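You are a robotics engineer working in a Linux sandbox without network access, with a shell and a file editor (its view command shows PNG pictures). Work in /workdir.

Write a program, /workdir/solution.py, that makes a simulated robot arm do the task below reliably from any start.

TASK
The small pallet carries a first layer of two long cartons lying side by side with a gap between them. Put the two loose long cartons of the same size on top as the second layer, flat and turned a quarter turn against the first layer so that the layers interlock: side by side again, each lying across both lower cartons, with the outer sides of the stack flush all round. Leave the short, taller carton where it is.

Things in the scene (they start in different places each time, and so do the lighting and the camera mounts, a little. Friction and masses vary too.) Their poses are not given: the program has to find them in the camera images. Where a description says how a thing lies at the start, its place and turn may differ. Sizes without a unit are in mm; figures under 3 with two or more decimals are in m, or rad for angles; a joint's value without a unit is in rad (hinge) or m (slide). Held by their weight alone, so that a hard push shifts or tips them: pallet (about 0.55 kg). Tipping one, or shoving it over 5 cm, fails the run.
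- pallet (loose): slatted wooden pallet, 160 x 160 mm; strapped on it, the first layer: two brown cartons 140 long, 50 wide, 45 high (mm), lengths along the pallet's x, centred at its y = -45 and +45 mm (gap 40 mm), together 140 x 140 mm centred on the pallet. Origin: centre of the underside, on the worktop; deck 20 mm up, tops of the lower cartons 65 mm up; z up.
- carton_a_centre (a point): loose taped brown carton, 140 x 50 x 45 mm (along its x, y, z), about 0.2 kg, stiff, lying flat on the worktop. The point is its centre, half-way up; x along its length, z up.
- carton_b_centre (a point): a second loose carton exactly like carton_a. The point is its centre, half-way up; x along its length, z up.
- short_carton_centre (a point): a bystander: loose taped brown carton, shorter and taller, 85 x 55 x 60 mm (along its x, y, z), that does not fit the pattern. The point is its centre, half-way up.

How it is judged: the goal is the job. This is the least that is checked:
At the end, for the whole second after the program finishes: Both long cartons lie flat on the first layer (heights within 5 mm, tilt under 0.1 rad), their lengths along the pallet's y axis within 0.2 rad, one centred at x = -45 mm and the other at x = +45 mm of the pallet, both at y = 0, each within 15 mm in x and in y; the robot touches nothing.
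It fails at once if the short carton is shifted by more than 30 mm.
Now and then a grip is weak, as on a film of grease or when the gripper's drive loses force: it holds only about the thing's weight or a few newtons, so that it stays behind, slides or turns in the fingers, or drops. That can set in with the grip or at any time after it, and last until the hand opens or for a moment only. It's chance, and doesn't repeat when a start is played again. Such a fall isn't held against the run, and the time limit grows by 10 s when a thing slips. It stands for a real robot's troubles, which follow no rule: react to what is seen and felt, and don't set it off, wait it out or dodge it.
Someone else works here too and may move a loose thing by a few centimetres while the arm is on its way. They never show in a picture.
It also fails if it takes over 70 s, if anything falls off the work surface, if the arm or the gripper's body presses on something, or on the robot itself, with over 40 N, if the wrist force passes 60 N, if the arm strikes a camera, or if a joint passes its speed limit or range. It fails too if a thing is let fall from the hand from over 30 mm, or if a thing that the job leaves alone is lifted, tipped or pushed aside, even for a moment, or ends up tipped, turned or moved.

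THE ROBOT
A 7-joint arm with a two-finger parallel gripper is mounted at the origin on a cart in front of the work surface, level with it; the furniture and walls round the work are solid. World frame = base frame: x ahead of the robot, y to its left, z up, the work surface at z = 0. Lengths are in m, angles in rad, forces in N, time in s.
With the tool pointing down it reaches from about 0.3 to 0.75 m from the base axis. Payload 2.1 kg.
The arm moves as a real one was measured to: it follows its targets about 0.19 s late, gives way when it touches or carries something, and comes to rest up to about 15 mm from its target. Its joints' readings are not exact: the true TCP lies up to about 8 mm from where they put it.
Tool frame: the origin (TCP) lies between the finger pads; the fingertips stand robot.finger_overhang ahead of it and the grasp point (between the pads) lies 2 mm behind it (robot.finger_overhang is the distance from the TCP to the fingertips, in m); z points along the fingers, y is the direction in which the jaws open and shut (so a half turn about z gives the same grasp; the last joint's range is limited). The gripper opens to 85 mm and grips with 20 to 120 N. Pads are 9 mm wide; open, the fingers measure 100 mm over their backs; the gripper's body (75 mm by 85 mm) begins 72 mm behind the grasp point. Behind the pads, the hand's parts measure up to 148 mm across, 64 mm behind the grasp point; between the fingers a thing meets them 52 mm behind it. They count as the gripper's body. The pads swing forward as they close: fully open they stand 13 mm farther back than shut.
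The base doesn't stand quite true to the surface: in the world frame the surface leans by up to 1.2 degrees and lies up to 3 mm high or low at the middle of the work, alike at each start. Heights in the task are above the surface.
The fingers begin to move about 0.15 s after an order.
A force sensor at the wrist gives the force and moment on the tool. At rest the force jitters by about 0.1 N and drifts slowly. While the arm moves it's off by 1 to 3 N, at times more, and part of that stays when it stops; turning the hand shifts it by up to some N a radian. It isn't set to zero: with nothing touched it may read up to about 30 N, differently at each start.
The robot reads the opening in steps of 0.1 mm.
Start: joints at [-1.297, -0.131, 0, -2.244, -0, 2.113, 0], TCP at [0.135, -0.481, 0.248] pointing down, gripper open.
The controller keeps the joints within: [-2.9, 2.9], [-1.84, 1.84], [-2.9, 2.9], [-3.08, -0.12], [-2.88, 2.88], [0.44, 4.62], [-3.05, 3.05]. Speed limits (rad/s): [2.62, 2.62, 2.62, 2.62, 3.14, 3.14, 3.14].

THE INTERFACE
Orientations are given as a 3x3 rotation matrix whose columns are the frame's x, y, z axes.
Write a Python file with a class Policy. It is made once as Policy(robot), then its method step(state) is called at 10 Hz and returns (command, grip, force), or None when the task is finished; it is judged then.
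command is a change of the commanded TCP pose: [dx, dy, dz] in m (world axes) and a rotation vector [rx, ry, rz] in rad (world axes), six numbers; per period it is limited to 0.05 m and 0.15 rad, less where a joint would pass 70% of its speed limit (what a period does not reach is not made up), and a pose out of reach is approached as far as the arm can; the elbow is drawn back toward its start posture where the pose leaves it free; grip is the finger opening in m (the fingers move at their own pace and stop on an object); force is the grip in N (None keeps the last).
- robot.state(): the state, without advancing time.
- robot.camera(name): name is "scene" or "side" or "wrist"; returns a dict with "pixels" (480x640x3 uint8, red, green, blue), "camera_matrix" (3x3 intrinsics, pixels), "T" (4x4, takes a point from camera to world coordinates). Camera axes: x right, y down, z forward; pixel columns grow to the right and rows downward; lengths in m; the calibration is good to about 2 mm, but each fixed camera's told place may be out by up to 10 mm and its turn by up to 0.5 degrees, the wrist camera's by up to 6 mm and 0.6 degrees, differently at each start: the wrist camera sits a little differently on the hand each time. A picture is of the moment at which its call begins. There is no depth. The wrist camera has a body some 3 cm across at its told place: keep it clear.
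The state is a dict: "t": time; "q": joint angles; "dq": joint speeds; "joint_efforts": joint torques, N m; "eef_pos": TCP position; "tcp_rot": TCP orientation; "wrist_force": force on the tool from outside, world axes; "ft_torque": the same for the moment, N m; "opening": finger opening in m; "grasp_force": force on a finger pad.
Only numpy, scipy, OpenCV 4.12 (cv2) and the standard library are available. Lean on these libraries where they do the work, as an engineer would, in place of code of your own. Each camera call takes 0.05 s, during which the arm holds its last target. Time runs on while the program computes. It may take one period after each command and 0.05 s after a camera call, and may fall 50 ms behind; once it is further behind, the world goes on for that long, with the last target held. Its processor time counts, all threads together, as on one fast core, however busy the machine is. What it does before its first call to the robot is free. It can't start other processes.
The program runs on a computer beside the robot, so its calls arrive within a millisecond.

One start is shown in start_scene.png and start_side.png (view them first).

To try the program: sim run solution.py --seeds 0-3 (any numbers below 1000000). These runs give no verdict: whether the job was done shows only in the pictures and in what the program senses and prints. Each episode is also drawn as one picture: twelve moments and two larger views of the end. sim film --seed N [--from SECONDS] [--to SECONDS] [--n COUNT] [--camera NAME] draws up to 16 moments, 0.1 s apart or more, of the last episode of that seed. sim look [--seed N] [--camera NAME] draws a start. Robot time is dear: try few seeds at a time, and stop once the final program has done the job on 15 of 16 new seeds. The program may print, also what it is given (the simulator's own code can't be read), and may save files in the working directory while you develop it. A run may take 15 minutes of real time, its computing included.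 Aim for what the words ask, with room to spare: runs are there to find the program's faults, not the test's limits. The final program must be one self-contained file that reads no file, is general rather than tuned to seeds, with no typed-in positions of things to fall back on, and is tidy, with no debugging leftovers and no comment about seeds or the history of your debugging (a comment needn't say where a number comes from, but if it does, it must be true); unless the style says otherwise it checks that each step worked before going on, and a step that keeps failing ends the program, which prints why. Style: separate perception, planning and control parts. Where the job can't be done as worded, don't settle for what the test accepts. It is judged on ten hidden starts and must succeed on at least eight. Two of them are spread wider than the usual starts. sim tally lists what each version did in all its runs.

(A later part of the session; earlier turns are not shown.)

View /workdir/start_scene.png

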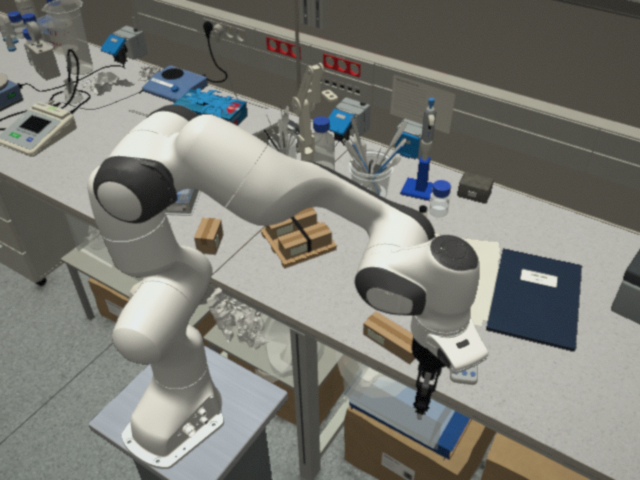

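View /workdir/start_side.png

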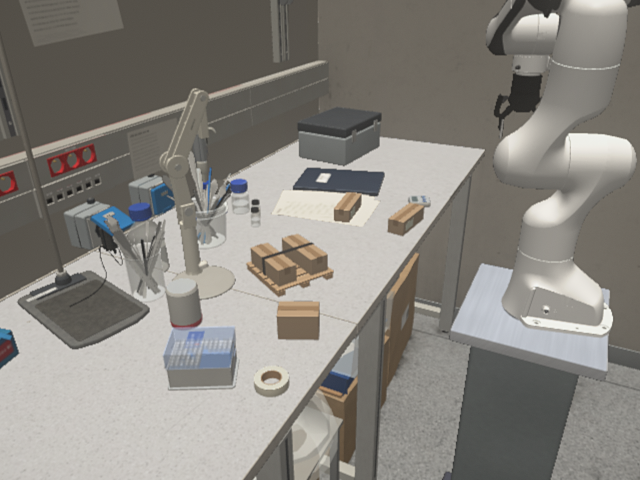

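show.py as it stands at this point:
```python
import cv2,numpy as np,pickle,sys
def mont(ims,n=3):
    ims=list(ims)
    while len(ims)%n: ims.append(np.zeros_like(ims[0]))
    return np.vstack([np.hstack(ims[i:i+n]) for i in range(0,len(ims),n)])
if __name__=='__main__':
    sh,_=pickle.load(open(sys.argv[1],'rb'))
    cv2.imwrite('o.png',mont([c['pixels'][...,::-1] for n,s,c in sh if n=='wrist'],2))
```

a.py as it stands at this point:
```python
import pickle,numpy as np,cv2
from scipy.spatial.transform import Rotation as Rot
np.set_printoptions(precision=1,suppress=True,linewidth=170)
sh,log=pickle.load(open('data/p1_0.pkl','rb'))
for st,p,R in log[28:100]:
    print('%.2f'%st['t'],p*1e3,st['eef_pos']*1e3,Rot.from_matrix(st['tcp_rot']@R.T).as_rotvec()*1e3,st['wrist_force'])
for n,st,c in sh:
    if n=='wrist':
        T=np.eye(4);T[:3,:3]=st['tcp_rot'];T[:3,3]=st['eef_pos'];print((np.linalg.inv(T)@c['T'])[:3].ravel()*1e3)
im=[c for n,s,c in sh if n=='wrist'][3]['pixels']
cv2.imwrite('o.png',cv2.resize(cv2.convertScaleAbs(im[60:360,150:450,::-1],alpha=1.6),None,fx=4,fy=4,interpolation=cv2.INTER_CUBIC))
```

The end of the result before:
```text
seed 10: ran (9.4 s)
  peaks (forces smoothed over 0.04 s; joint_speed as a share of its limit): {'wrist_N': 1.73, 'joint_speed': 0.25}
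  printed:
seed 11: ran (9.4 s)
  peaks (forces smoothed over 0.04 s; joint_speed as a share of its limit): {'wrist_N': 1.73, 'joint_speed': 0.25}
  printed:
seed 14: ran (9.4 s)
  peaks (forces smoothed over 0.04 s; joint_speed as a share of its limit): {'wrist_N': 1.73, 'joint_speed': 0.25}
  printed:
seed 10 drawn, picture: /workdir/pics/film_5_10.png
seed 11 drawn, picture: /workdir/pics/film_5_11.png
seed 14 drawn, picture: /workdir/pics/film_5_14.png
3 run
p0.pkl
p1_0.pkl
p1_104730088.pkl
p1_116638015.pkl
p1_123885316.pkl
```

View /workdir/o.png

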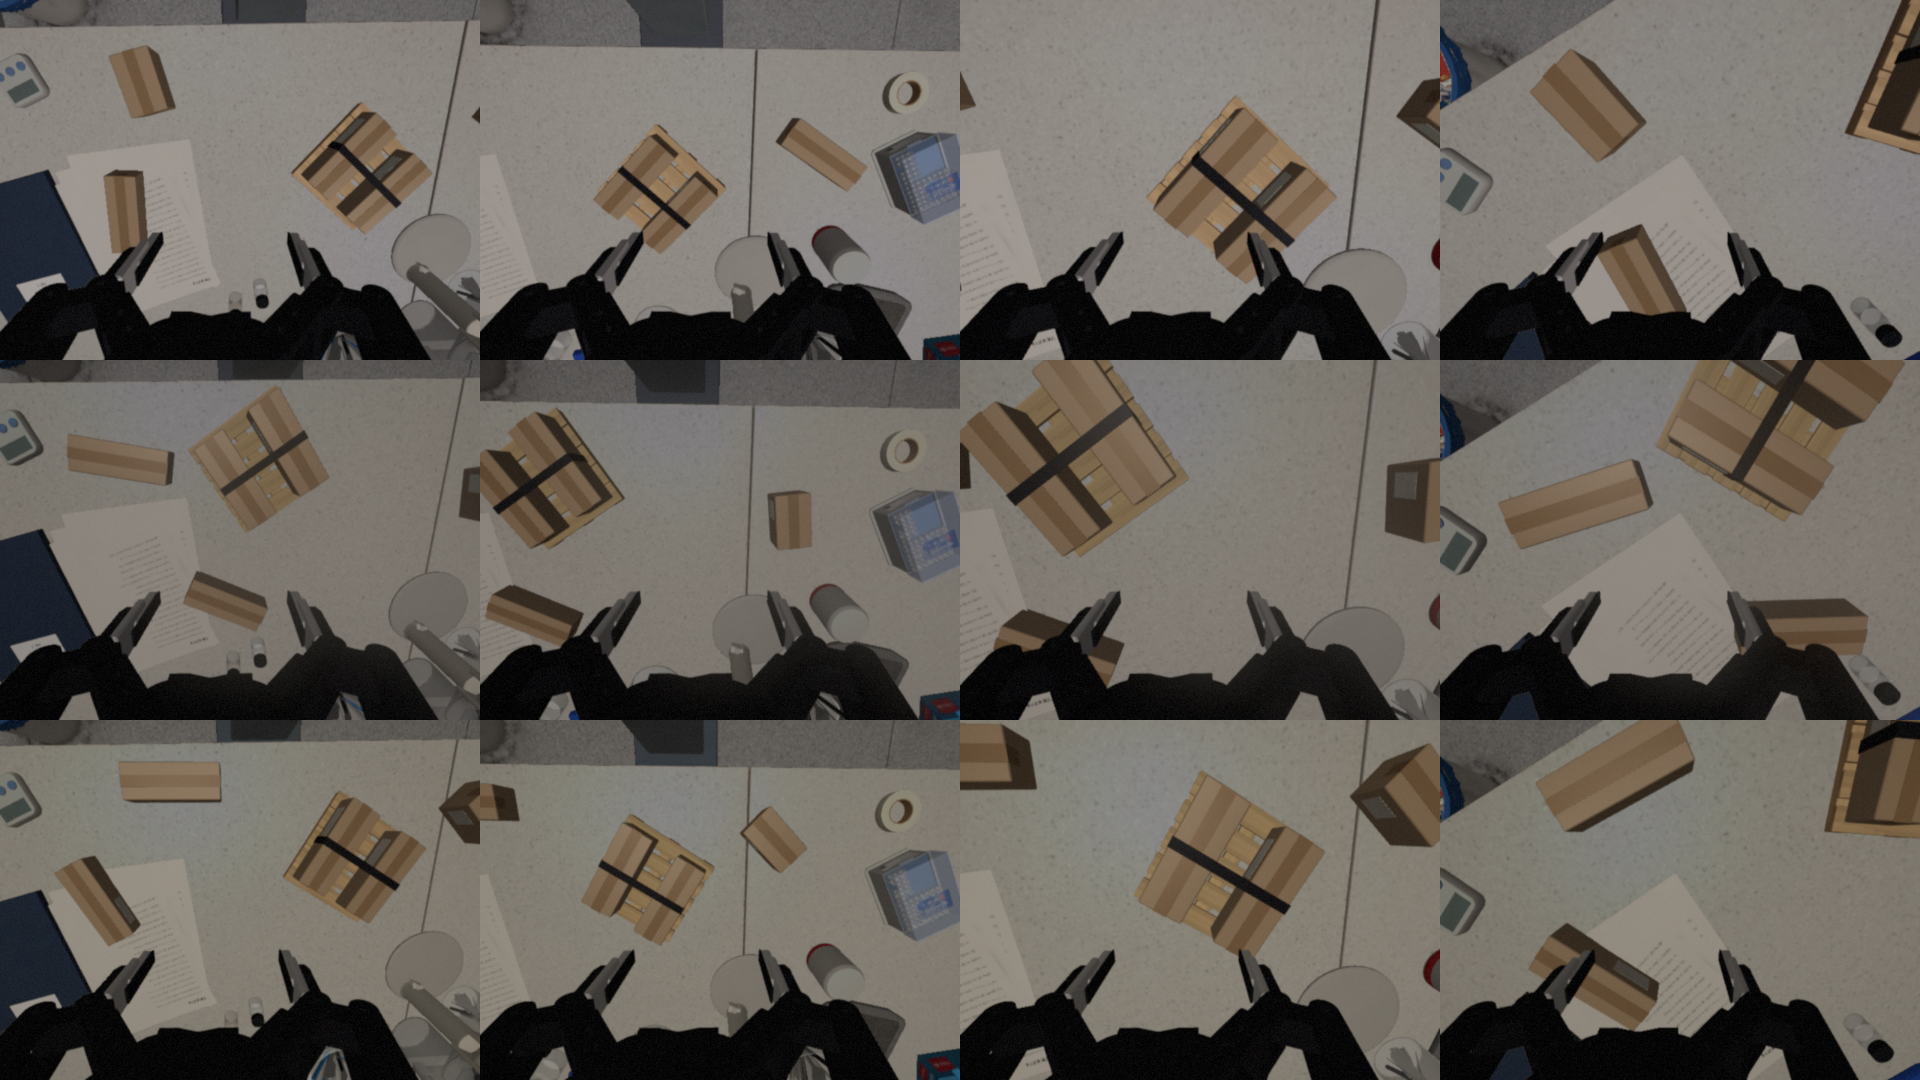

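```bash
cd /workdir; cat > a.py <<'E'
import pickle,numpy as np,cv2,glob
from show import mont
np.set_printoptions(precision=1,suppress=True,linewidth=170)
ims=[];ch=[]
for f in sorted(glob.glob('data/p1_*.pkl')):
    sh,log=pickle.load(open(f,'rb'))
    n,st,c=[x for x in sh if x[0]=='wrist'][0]
    T=np.eye(4);T[:3,:3]=st['tcp_rot'];T[:3,3]=st['eef_pos'];X=np.linalg.inv(T)@c['T'];print(X[:3].ravel()*1e3,c['camera_matrix'].ravel(),st['opening'])
    im=cv2.resize(cv2.convertScaleAbs(c['pixels'][290:410,130:470,::-1],alpha=2),None,fx=4,fy=4,interpolation=cv2.INTER_CUBIC)
    for s in(-1,1):
        o=st['opening']/2
        P=np.array([[-.0045,s*o,-.033],[-.0045,s*o,.004],[.0045,s*o,.004],[.0045,s*o,-.033]])
        pc=(P-X[:3,3])@X[:3,:3];uv=pc@c['camera_matrix'].T;uv=uv[:,:2]/uv[:,2:]
        cv2.polylines(im,[((uv-[130,290]+.5)*4).astype(int)],True,(0,255,0))
    ims.append(im)
    g=cv2.GaussianBlur(c['pixels'].astype('f4'),(0,0),1.2)+8
    b=np.log(g[...,0]/g[...,2]);ch.append(cv2.applyColorMap(np.clip((b-np.median(b[100:300]))*400+50,0,255).astype('u1'),cv2.COLORMAP_TURBO))
cv2.imwrite('o.png',mont(ims,1));cv2.imwrite('o2.png',mont(ch,2))
E
python3 a.py
```

View /workdir/o.png

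View /workdir/o2.png

```text
[   -0.3   957.5   288.5   -80.9 -1000.     -0.4     0.3   -13.2     0.4  -288.5   957.5  -154.6] [346.7   0.  321.5   0.  346.7 244.3   0.    0.    1. ] 0.084942
[   -0.3   957.5   288.5   -80.9 -1000.     -0.4     0.3   -13.2     0.4  -288.5   957.5  -154.7] [346.7   0.  321.5   0.  346.7 244.3   0.    0.    1. ] 0.084942
[   -0.3   957.5   288.5   -80.9 -1000.     -0.4     0.3   -13.2     0.4  -288.5   957.5  -154.7] [346.7   0.  321.5   0.  346.7 244.3   0.    0.    1. ] 0.084942
[   -0.3   957.5   288.5   -80.9 -1000.     -0.4     0.3   -13.2     0.4  -288.5   957.5  -154.7] [346.7   0.  321.5   0.  346.7 244.3   0.    0.    1. ] 0.084942
```

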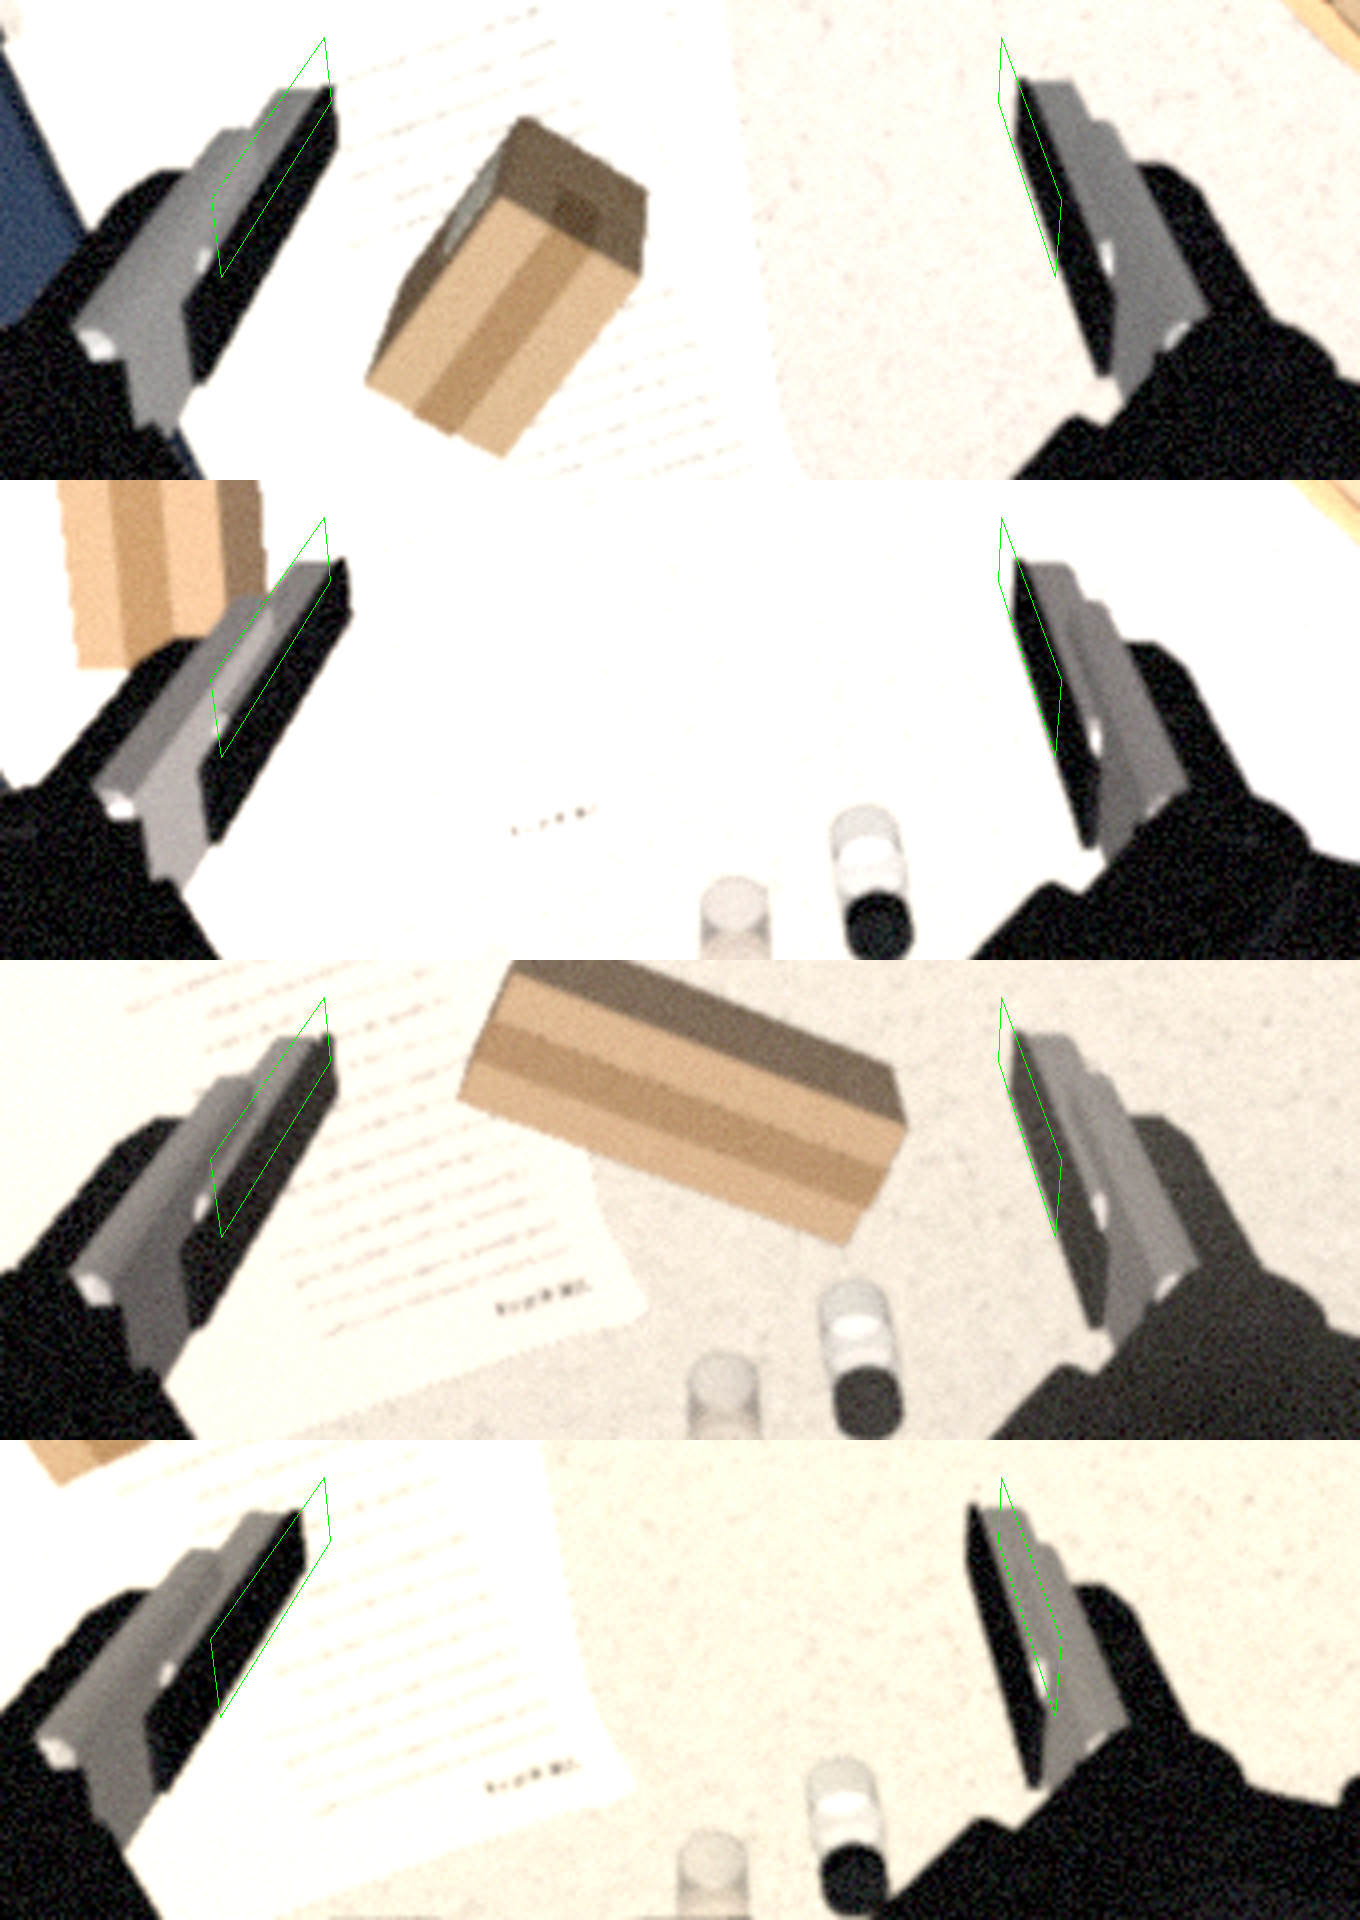

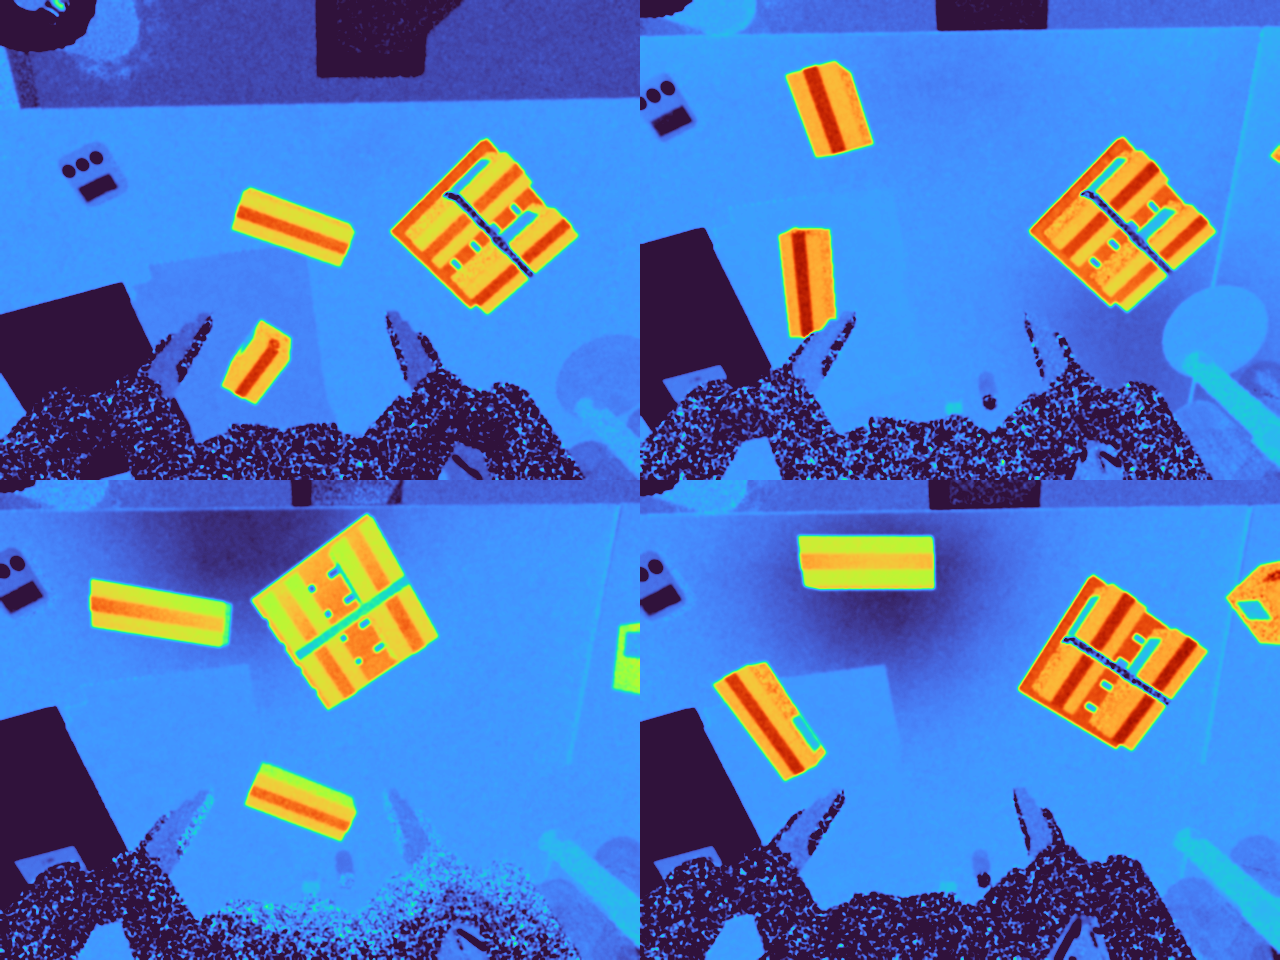

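```bash
cd /workdir; cat > part1.py <<'E'
"""Stack two long cartons crosswise on a pallet's first layer.

Perception fits edge models of the pallet and the cartons to wrist camera pictures.
Planning turns the fitted poses into grasps, carrying heights and placements.
Control moves the arm, and the job sequence checks every step before the next.
Poses are 4x4 matrices; lengths are in m, angles in rad.
"""
from collections import deque
from dataclasses import dataclass
from functools import cached_property
from itertools import product

import cv2
import numpy as np
from scipy.spatial.transform import Rotation

cv2.setNumThreads(1)

LONG_SIZE = np.array([0.140, 0.050, 0.045])
SHORT_SIZE = np.array([0.085, 0.055, 0.060])
PALLET_WIDTH = 0.160
DECK_TOP = 0.020
LAYER_TOP = DECK_TOP + LONG_SIZE[2]
ROW_OFFSET = 0.045      # from the pallet's centre to a carton's centre line
TAPE_WIDTH = 0.018
STRAP_WIDTH = 0.012
FULL_OPENING = 0.085
PAD_WIDTH = 0.009
PAD_LENGTH = 0.037
PAD_SWING = 0.013       # how far the open pads stand back from the shut ones
BENCH_X = (0.30, 0.80)  # the part of the worktop that is searched
BENCH_Y = (-0.55, 0.55)
UP = np.array([0.0, 0.0, 1.0])


# ---------------------------------------------------------------- geometry

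def pose(position=(0, 0, 0), rotation=None):
    matrix = np.eye(4)
    matrix[:3, 3] = position
    if rotation is not None:
        matrix[:3, :3] = rotation
    return matrix


def turn(axes, angles):
    return Rotation.from_euler(axes, angles).as_matrix()


def transform(matrix, points):
    return points @ matrix[:3, :3].T + matrix[:3, 3]


def displaced(matrix, change):
    """The pose moved by change[:3] and turned about its origin by change[3:], world axes."""
    return pose(matrix[:3, 3] + change[:3],
                Rotation.from_rotvec(change[3:]).as_matrix() @ matrix[:3, :3])


def difference(goal, start):
    """The change that takes `start` to `goal`."""
    return np.r_[goal[:3, 3] - start[:3, 3],
                 Rotation.from_matrix(goal[:3, :3] @ start[:3, :3].T).as_rotvec()]


def raised(matrix, height):
    return pose(matrix[:3, 3] + height * UP, matrix[:3, :3])


def yaw_of(matrix):
    return np.arctan2(matrix[1, 0], matrix[0, 0])


def tilt_of(matrix):
    return np.arccos(np.clip(matrix[2, 2], -1, 1))


def wrapped(angle, period=2 * np.pi):
    return (angle + period / 2) % period - period / 2


def gap_xy(a, b):
    return np.linalg.norm(a[:2, 3] - b[:2, 3])


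def box(centre, size):
    """An axis-aligned box as its lowest and highest corner."""
    return np.array([np.subtract(centre, np.divide(size, 2)), np.add(centre, np.divide(size, 2))])


def corners(bounds):
    return np.array(list(product(*bounds.T)))


# ---------------------------------------------------------------- perception

class Shape:
    """A rigid thing: solid boxes, points along its visible lines, points known to be brown."""

    def __init__(self, boxes, lines, brown=(), spacing=0.005):
        self.boxes = np.array(boxes)
        self.brown = np.reshape(brown, (-1, 3))
        self.corners = np.vstack([corners(b) for b in self.boxes])
        points, tangents = [], []
        for start, end in np.array(lines):
            length = np.linalg.norm(end - start)
            count = max(2, round(length / spacing))
            points.append(np.linspace(start, end, count + 1)[1:-1])
            tangents.append(np.tile((end - start) / length, (count - 1, 1)))
        self.points, self.tangents = np.vstack(points), np.vstack(tangents)

    def hides(self, eye, points):
        """Which points lie behind a solid as seen from `eye`, both in this shape's frame."""
        skin = 0.0003
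        rate = 1 / (points - eye + 1e-12)[:, None]
        first = (self.boxes[:, 0] + skin - eye) * rate
        second = (self.boxes[:, 1] - skin - eye) * rate
        enter, leave = np.minimum(first, second).max(2), np.maximum(first, second).min(2)
        return ((enter < leave) & (enter < 1) & (leave > 0)).any(1)


def carton_parts(centre, size):
    """The solid, the lines (twelve edges and the tape's borders) and the brown top of a carton."""
    solid = box(centre, size)
    ends = corners(solid)
    lines = [(ends[i], ends[i | bit]) for i in range(8) for bit in (1, 2, 4) if not i & bit]
    for side in (-1, 1):
        lines.append([np.add(centre, (end * size[0] / 2, side * TAPE_WIDTH / 2, size[2] / 2))
                      for end in (-1, 1)])
    top = product(np.linspace(-0.42, 0.42, 6), (-0.36, 0, 0.36), (0.5,))
    return solid, lines, np.array(list(top)) * size + centre


def carton_shape(size):
    solid, lines, top = carton_parts((0, 0, 0), size)
    return Shape([solid], lines, top)


def pallet_shape():
    half = PALLET_WIDTH / 2
    boxes = [box((0, 0, DECK_TOP / 2), (PALLET_WIDTH, PALLET_WIDTH, DECK_TOP)),
             box((0, 0, LAYER_TOP), (STRAP_WIDTH, LONG_SIZE[0], 0.002))]
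    lines, brown = [], []
    for side in (-1, 1):
        solid, edges, top = carton_parts((0, side * ROW_OFFSET, (DECK_TOP + LAYER_TOP) / 2), LONG_SIZE)
        boxes.append(solid)
        brown.append(top)
        lines += edges
        lines.append([(side * STRAP_WIDTH / 2, end * LONG_SIZE[0] / 2, LAYER_TOP + 0.001) for end in (-1, 1)])
        lines.append([(side * half, end * half, DECK_TOP) for end in (-1, 1)])
    return Shape(boxes, lines, brown)


LONG, SHORT, PALLET = carton_shape(LONG_SIZE), carton_shape(SHORT_SIZE), pallet_shape()


def tip_reach(overhang, opening):
    """How far the fingertips stand ahead of the TCP at this opening."""
    return overhang - PAD_SWING * (opening / FULL_OPENING) ** 3


def hand_boxes(overhang, opening):
    """Boxes in the tool frame that cover the parts of the hand which the wrist camera sees."""
    tip, inner = tip_reach(overhang, opening), opening / 2
    right = np.array([[(-0.008, inner - 0.002, tip - 0.045), (0.008, inner + 0.011, tip + 0.002)],
                      [(-0.011, inner + 0.002, tip - 0.050), (0.011, inner + 0.020, tip - 0.012)],
                      [(-0.021, inner - 0.008, tip - 0.075), (0.021, inner + 0.034, tip - 0.046)],
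                      [(-0.022, 0.000, -0.120), (0.022, 0.076, -0.056)]])
    return [*right, *(right * (1, -1, 1))]


class View:
    """One wrist camera picture with the camera's pose and what is derived from its pixels."""

    BINS = 8            # edge directions told apart by the coarse search
    EDGE_MIN = 0.022    # weakest edge, in log colour per pixel
    BROWN_MIN = 0.13    # log(red / blue) above that of the bench

    def __init__(self, pixels, intrinsics, tcp, mount, hand):
        self.intrinsics, self.tcp, self.camera = intrinsics, tcp, tcp @ mount
        self.eye = self.camera[:3, 3]
        self.projection = intrinsics @ np.linalg.inv(self.camera)[:3]
        self.log = cv2.log(cv2.GaussianBlur(pixels.astype(np.float32), (5, 5), 0.9) + 20)
        self.height, self.width = pixels.shape[:2]
        self.hand = np.zeros(pixels.shape[:2], np.uint8)
        for solid in hand:
            self.paint(self.hand, transform(tcp, corners(solid)))

    def project(self, points):
        image = points @ self.projection[:, :3].T + self.projection[:, 3]
        return image[..., :2] / np.maximum(image[..., 2:], 1e-3)

    def on_plane(self, pixels, height):
        """Where the rays through the pixels meet a level plane."""
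        rays = np.c_[pixels, np.ones(len(pixels))] @ np.linalg.inv(self.projection[:, :3]).T
        return self.eye + rays * (height - self.eye[2]) / rays[:, 2:]

    def scale(self, height):
        """Pixels per metre on a level plane, roughly."""
        return self.intrinsics[0, 0] / (self.eye[2] - height)

    def paint(self, mask, points):
        cv2.fillConvexPoly(mask, cv2.convexHull(self.project(points).round().astype(np.int32)), 1)

    def lookup(self, image, pixels):
        column = np.clip(pixels[..., 0] + 0.5, 0, self.width - 1).astype(int)
        row = np.clip(pixels[..., 1] + 0.5, 0, self.height - 1).astype(int)
        return image[row, column]

    def shows(self, points, others=()):
        """Which points are in the picture and hidden neither by the hand nor by other things."""
        pixels = self.project(points)
        shown = ((pixels > 3) & (pixels < (self.width - 4, self.height - 4))).all(1)
        shown &= self.lookup(self.hand, pixels) == 0
        for shape, placed in others:
            inverse = np.linalg.inv(placed)
            shown &= ~shape.hides(transform(inverse, self.eye), transform(inverse, points))
        return shown

    def outline(self, shape, placed):
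        """The shape's line points that face the camera, with their pixels and pixel normals."""
        facing = ~shape.hides(transform(np.linalg.inv(placed), self.eye), shape.points)
        points = transform(placed, shape.points[facing])
        pixels = self.project(points)
        along = self.project(points + 0.001 * shape.tangents[facing] @ placed[:3, :3].T) - pixels
        length = np.linalg.norm(along, axis=1)
        keep = length > 0.3 * np.median(length)
        return points[keep], pixels[keep], along[keep, ::-1] * (-1, 1) / length[keep, None]

    @cached_property
    def brown(self):
        warmth = self.log[..., 0] - self.log[..., 2]
        brightness = self.log[::4, ::4, 2]
        bench = np.median(warmth[::4, ::4][brightness >= np.percentile(brightness, 80)])
        return ((warmth > bench + self.BROWN_MIN) & (self.hand == 0)).astype(np.uint8)

    @cached_property
    def edge_maps(self):
        """Per edge direction, at half size: how well an edge nearby fits that direction."""
        small = cv2.resize(self.log, None, fx=0.5, fy=0.5, interpolation=cv2.INTER_AREA)
        dx, dy = (cv2.Sobel(small, -1, *order, scale=1 / 16) for order in ((1, 0), (0, 1)))
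        xx, yy, xy = (cv2.transform(p, np.ones((1, 3))) for p in (dx * dx, dy * dy, dx * dy))
        power = xx + yy + 1e-9
        strength = np.clip(np.sqrt(power) / self.EDGE_MIN - 0.5, 0, 1)
        maps = []
        for angle in 2 * np.pi * np.arange(self.BINS) / self.BINS:
            match = ((xx - yy) * float(np.cos(angle)) + 2 * xy * float(np.sin(angle))) / power
            maps.append(cv2.GaussianBlur(strength * np.maximum(match, 0) ** 2, (3, 3), 0.8))
        maps = np.array(maps)
        maps[:, self.hand[::2, ::2] > 0] = 0.3
        maps[:, [0, -1]] = maps[:, :, [0, -1]] = 0.3
        return maps

    def edges_across(self, pixels, normals, reach):
        """For each pixel, the offsets along its normal at which there is an edge (else inf)."""
        steps = np.arange(-reach - 2, reach + 3)
        profile = 0
        for slide in (-1.5, 0, 1.5):
            centres = pixels + slide * normals[:, ::-1] * (1, -1)
            grid = centres[:, None] + steps[:, None] * normals[:, None]
            profile += cv2.remap(self.log, grid.astype(np.float32), None, cv2.INTER_LINEAR,
                                 borderMode=cv2.BORDER_REPLICATE) / 3
        slope = np.linalg.norm(profile[:, 2:] - profile[:, :-2], axis=2) / 2
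        left, middle, right = slope[:, :-2], slope[:, 1:-1], slope[:, 2:]
        peak = (middle > left) & (middle >= right) & (middle > self.EDGE_MIN)
        shift = (right - left) / np.maximum(2 * (2 * middle - left - right), 1e-9)
        return np.where(peak, steps[2:-2] + shift, np.inf)


@dataclass
class Fit:
    """A fitted pose, the share of its lines found in the picture, and the share that is in view."""
    pose: np.ndarray
    support: float = 0.0
    seen: float = 0.0

    @property
    def good(self):
        return self.support > 0.7 and self.seen > 0.2

    @property
    def rank(self):
        return self.support + 0.3 * self.seen


# How far a fit may stray from its guess: x, y, z, and turns about x, y, z.
LEVEL = np.array([0.02, 0.02, 0.006, 0.01, 0.01, 0.3])
FREE = np.array([0.02, 0.02, 0.02, 0.3, 0.3, 0.3])


def refine(view, shape, guess, others=(), spread=LEVEL, reaches=(7, 4, 3)):
    """Move the guess until the shape's lines lie on edges of the picture (robust Gauss-Newton)."""
    placed, prior = guess, np.diag((2.0 / spread) ** 2)
    for reach in reaches:
        points, pixels, normals = view.outline(shape, placed)
        shown = view.shows(points, others)
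        if shown.sum() < 12:
            return Fit(guess)
        points, pixels, normals = points[shown], pixels[shown], normals[shown]
        offsets = view.edges_across(pixels, normals, reach)
        matrix = view.projection
        depth = points @ matrix[2, :3] + matrix[2, 3]
        by_shift = (normals @ matrix[:2, :3] - np.outer((normals * pixels).sum(1), matrix[2, :3])) / depth[:, None]
        jacobian = np.c_[by_shift, np.cross(points - placed[:3, 3], by_shift)]
        strayed, change = difference(placed, guess), np.zeros(6)
        for width in np.geomspace(reach / 2, 1.0, 5):
            misses = offsets - (jacobian @ change)[:, None]
            miss = np.take_along_axis(misses, np.abs(misses).argmin(1)[:, None], 1)[:, 0].clip(-99, 99)
            weighted = jacobian.T / (1 + (miss / width) ** 2) ** 2
            change += np.linalg.solve(weighted @ jacobian + prior, weighted @ miss - prior @ (strayed + change))
        placed = displaced(placed, change)
    support = np.mean(np.abs(miss) < 1.4)
    top = transform(placed, shape.brown)
    if placed[2, 2] > 0.5 and (top := top[view.shows(top, others)]).size:
        support *= min(1, view.lookup(view.brown, view.project(top)).mean() + 0.1)
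    return Fit(placed, support, shown.mean())


def seed_patches(view, height, margin, near, exclude):
    """Patches of pixels, `margin` inside the brown areas, at which a thing's centre may lie."""
    scale = view.scale(height)
    size = int(0.022 * scale) | 1
    mask = cv2.morphologyEx(view.brown, cv2.MORPH_CLOSE, np.ones((size, size), np.uint8))
    inside = (cv2.distanceTransform(mask | view.hand, cv2.DIST_L2, 3) > margin * scale) & (mask > 0)
    taken = np.zeros_like(mask)
    for shape, placed in exclude:
        view.paint(taken, transform(placed, shape.corners))
    stride = max(2, round(0.0035 * scale))
    count, labels = cv2.connectedComponents((inside & (taken == 0))[::stride, ::stride].astype(np.uint8))
    for label in range(1, count):
        pixels = np.argwhere(labels == label)[:, ::-1] * stride
        x, y, _ = view.on_plane(pixels, height).T
        keep = (BENCH_X[0] < x) & (x < BENCH_X[1]) & (BENCH_Y[0] < y) & (y < BENCH_Y[1])
        if near is not None:
            keep &= np.hypot(x - near[0], y - near[1]) < near[2]
        if keep.sum() > 3:
            yield pixels[keep]


def detect(view, shape, stances, others=(), exclude=(), near=None, spread=LEVEL, tries=3):
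    """Search the brown areas for a shape; returns good fits, the best first.

    `stances` are the (height, rotation) pairs to try, each at every yaw;
    `near` = (x, y, radius) narrows the search and things in `exclude` are skipped.
    """
    maps = view.edge_maps
    middle = (shape.corners.min(0) + shape.corners.max(0)) / 2
    margin = 0.25 * np.ptp(shape.corners[:, 1])
    fits = []
    for pixels in seed_patches(view, stances[0][0] + middle[2], margin, near, exclude):
        guesses = []
        for (height, stance), yaw in product(stances, np.radians(np.arange(0, 180, 5))):
            origins = view.on_plane(pixels, height + middle[2]) - middle
            placed = pose(origins.mean(0), turn("z", yaw) @ stance)
            points, _, normals = view.outline(shape, placed)
            every = slice(None, None, max(1, len(points) // 50))
            bins = np.arctan2(*normals[every, ::-1].T) / np.pi * view.BINS
            spots = view.project((origins - placed[:3, 3])[:, None] + points[every])
            column = np.clip(spots[..., 0] / 2 + 0.25, 0, maps.shape[2] - 1).astype(int)
            row = np.clip(spots[..., 1] / 2 + 0.25, 0, maps.shape[1] - 1).astype(int)
            scores = maps[bins.round().astype(int) % view.BINS, row, column].mean(1)
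            guesses.append((scores.max(), pose(origins[scores.argmax()], placed[:3, :3])))
        guesses.sort(key=lambda guess: -guess[0])
        fits += [refine(view, shape, guess, others, spread) for _, guess in guesses[:tries]]
    return sorted((fit for fit in fits if fit.good), key=lambda fit: -fit.rank)
E
cat > dev.py <<'E'
import pickle,glob,time,numpy as np,cv2
from show import mont
np.set_printoptions(precision=1,suppress=True,linewidth=170)
def draw(im,v,shape,P,others=(),col=(0,255,0),k=1):
    pts,px,n=v.outline(shape,P);sh=v.shows(pts,others)
    off=np.abs(v.edges_across(px,n,3)).min(1)
    for p,s,o in zip(px,sh,off):
        if s: cv2.circle(im,tuple(((p+.5)*k-.5).round().astype(int)),1,col if o<1.4 else (0,0,255),-1)
def base(v,pixels,k=1):
    im=cv2.convertScaleAbs(pixels[...,::-1],alpha=1.5)
    cs,_=cv2.findContours(v.hand,cv2.RETR_LIST,cv2.CHAIN_APPROX_NONE);cv2.drawContours(im,cs,-1,(255,128,0))
    return cv2.resize(im,None,fx=k,fy=k)
E
cat > t1.py <<'E'
from part1 import *
from dev import *
ims=[]
for f in sorted(glob.glob('data/p1_*.pkl')):
    sh,log=pickle.load(open(f,'rb'));print(f)
    for n,st,c in sh:
        if n!='wrist':continue
        tcp=pose(st['eef_pos'],st['tcp_rot']);X=np.linalg.inv(tcp)@c['T']
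        t=time.process_time()
        v=View(c['pixels'],c['camera_matrix'],tcp,X,hand_boxes(.017,st['opening']));t1=time.process_time()
        im=base(v,c['pixels']);known=[]
        for name,S,z,m in(('P',PALLET,0,1),('L',LONG,.0225,2),('S',SHORT,.03,1)):
            for i in range(m):
                fs=detect(v,S,[(z,np.eye(3))],known,known)
                if not fs:break
                F=fs[0];draw(im,v,S,F.pose,known);known.append((S,F.pose))
                print('   ',name,F.pose[:3,3]*1e3,'%.1f'%np.degrees(wrapped(yaw_of(F.pose),np.pi)),F.pose[:2,2]*1e3,'%.2f %.2f'%(F.support,F.seen),['%.2f'%x.support for x in fs[1:]])
        print(' t %.3f %.3f'%(t1-t,time.process_time()-t1));ims.append(im)
cv2.imwrite('o.png',mont(ims[:9],3));cv2.imwrite('o2.png',mont(ims[9:],3))
E
python3 t1.py
```

View /workdir/o.png

```text
data/p1_0.pkl
    P [497.   -4.4  -4.4] -43.7 [-13.6  11.4] 0.96 0.99 ['0.96']
    L [ 485.2 -241.4   26.9] 69.0 [-2.   0.9] 0.82 1.00 ['0.82', '0.82']
 t 0.009 0.235
    P [503.   -3.5  -0.4] -43.9 [-5.8  5.9] 0.85 1.00 ['0.85']
    L [543.7 354.9  10.7] 23.5 [-3.7  3.3] 0.92 1.00 ['0.92', '0.92', '0.90', '0.87']
    L [ 492.9 -245.    23.8] 69.0 [-3.7  3.3] 0.90 1.00 ['0.87']
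 t 0.004 0.432
    P [505.6  -3.2   3. ] -44.3 [-1.2  9. ] 0.79 0.97 ['0.79']
    L [547.8 355.2  17.1] 23.6 [-2.5  3.6] 0.89 1.00 ['0.89', '0.89']
 t 0.005 0.433
    P [501.6   0.9  -0.3] -43.5 [-12.    5.2] 0.80 0.98 ['0.74']
    L [ 495.1 -244.6   20.2] 69.5 [-1.6  2.4] 0.78 0.57 ['0.78', '0.78']
 t 0.003 0.234
    P [496.4  -5.8   1.7] -43.9 [-11.9   6. ] 0.78 0.92 ['0.77']
 t 0.005 0.120
    L [ 479.7 -242.7   21.7] 67.8 [0.8 2. ] 0.73 0.96 []
 t 0.005 0.302
data/p1_104730088.pkl
    P [577.3  60.9  -3.2] -42.8 [-14.    5.6] 0.96 1.00 ['0.96']
    L [ 642.8 -345.    18.9] -4.1 [-1.7  2.4] 0.90 0.65 ['0.90', '0.90']
    S [ 431.6 -282.    28.7] 14.3 [-6.4  3.3] 0.93 1.00 ['0.92', '0.91']
 t 0.005 0.357
    P [583.1  64.7   1.2] -43.1 [-6.9  2.8] 0.89 0.95 ['0.89']
    L [514.8 334.1  18.4] 57.9 [-0.5 -1. ] 0.86 1.00 ['0.83', '0.83']
 t 0.005 0.250
    L [551.4  29.4  31.5] -42.6 [2.1 2.2] 0.89 1.00 []
 t 0.003 0.573
    S [ 429.6 -283.3   28.3] 14.2 [-5.7  7.5] 0.84 1.00 ['0.84', '0.79', '0.73']
 t 0.003 0.432
data/p1_116638015.pkl
    P [ 462.5 -107.9   -1.8] 33.1 [-0.9 10.9] 0.90 1.00 ['0.90', '0.85']
    L [ 453.7 -318.4   29.3] 79.6 [-0.5  1.4] 0.95 1.00 ['0.94', '0.94', '0.95', '0.92', '0.91']
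    L [ 702.5 -172.2   23.7] 64.2 [-4.4  0.2] 0.95 0.69 ['0.92', '0.91']
 t 0.003 0.380
    P [ 470.6 -106.9    4.4] 32.9 [-16.4  14.8] 0.81 0.95 ['0.81']
    S [523.1 280.5  25.7] 7.2 [-4.4  4.5] 1.00 1.00 ['1.00', '0.99']
 t 0.003 0.373
    P [ 466.6 -103.9    4.2] 33.3 [-13.3   9. ] 0.79 0.93 ['0.79']
    S [517.  283.1  22.9] 7.7 [-4.6  0.7] 0.91 0.48 ['0.91', '0.87']
 t 0.005 0.306
    P [ 460.  -107.2    1. ] 33.8 [-1.1 10.9] 0.83 0.71 ['0.74']
    L [ 452.4 -316.1   28.4] 79.7 [-0.2  1.3] 0.73 1.00 []
 t 0.003 0.351
data/p1_123885316.pkl
    P [526.3  43.2  -7.8] -31.5 [-12.5   9.4] 0.95 1.00 ['0.95']
    L [ 402.1 -238.8   22.5] 89.1 [-7.5 -0.2] 0.98 1.00 ['0.98', '0.98', '0.84', '0.84', '0.84']
    L [ 582.5 -377.3   25. ] 26.1 [-1.6  2.5] 0.84 1.00 ['0.84', '0.84']
    S [453.6 235.1  29. ] 45.4 [ 0.3 -1.8] 0.78 0.35 []
 t 0.003 0.510
    P [532.5  46.1  -1.1] -31.9 [-4.6  7.1] 0.86 1.00 ['0.85']
    S [460.2 248.4  23.8] 44.8 [-3.4  2. ] 0.91 1.00 ['0.84', '0.83']
 t 0.003 0.328
    P [528.5  49.1  -6.4] -31.4 [-12.1   6. ] 0.79 0.97 ['0.78']
    S [453.8 250.5  17.8] 45.9 [-9.1  0.9] 0.85 0.76 ['0.85']
 t 0.004 0.535
    L [ 396.  -238.4   17.3] 89.2 [-3.   1.2] 0.83 0.94 ['0.83', '0.74', '0.72']
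    L [497.9  12.3  26.1] -30.1 [ 2.8 -0.1] 0.74 0.45 ['0.72']
 t 0.005 0.599
```

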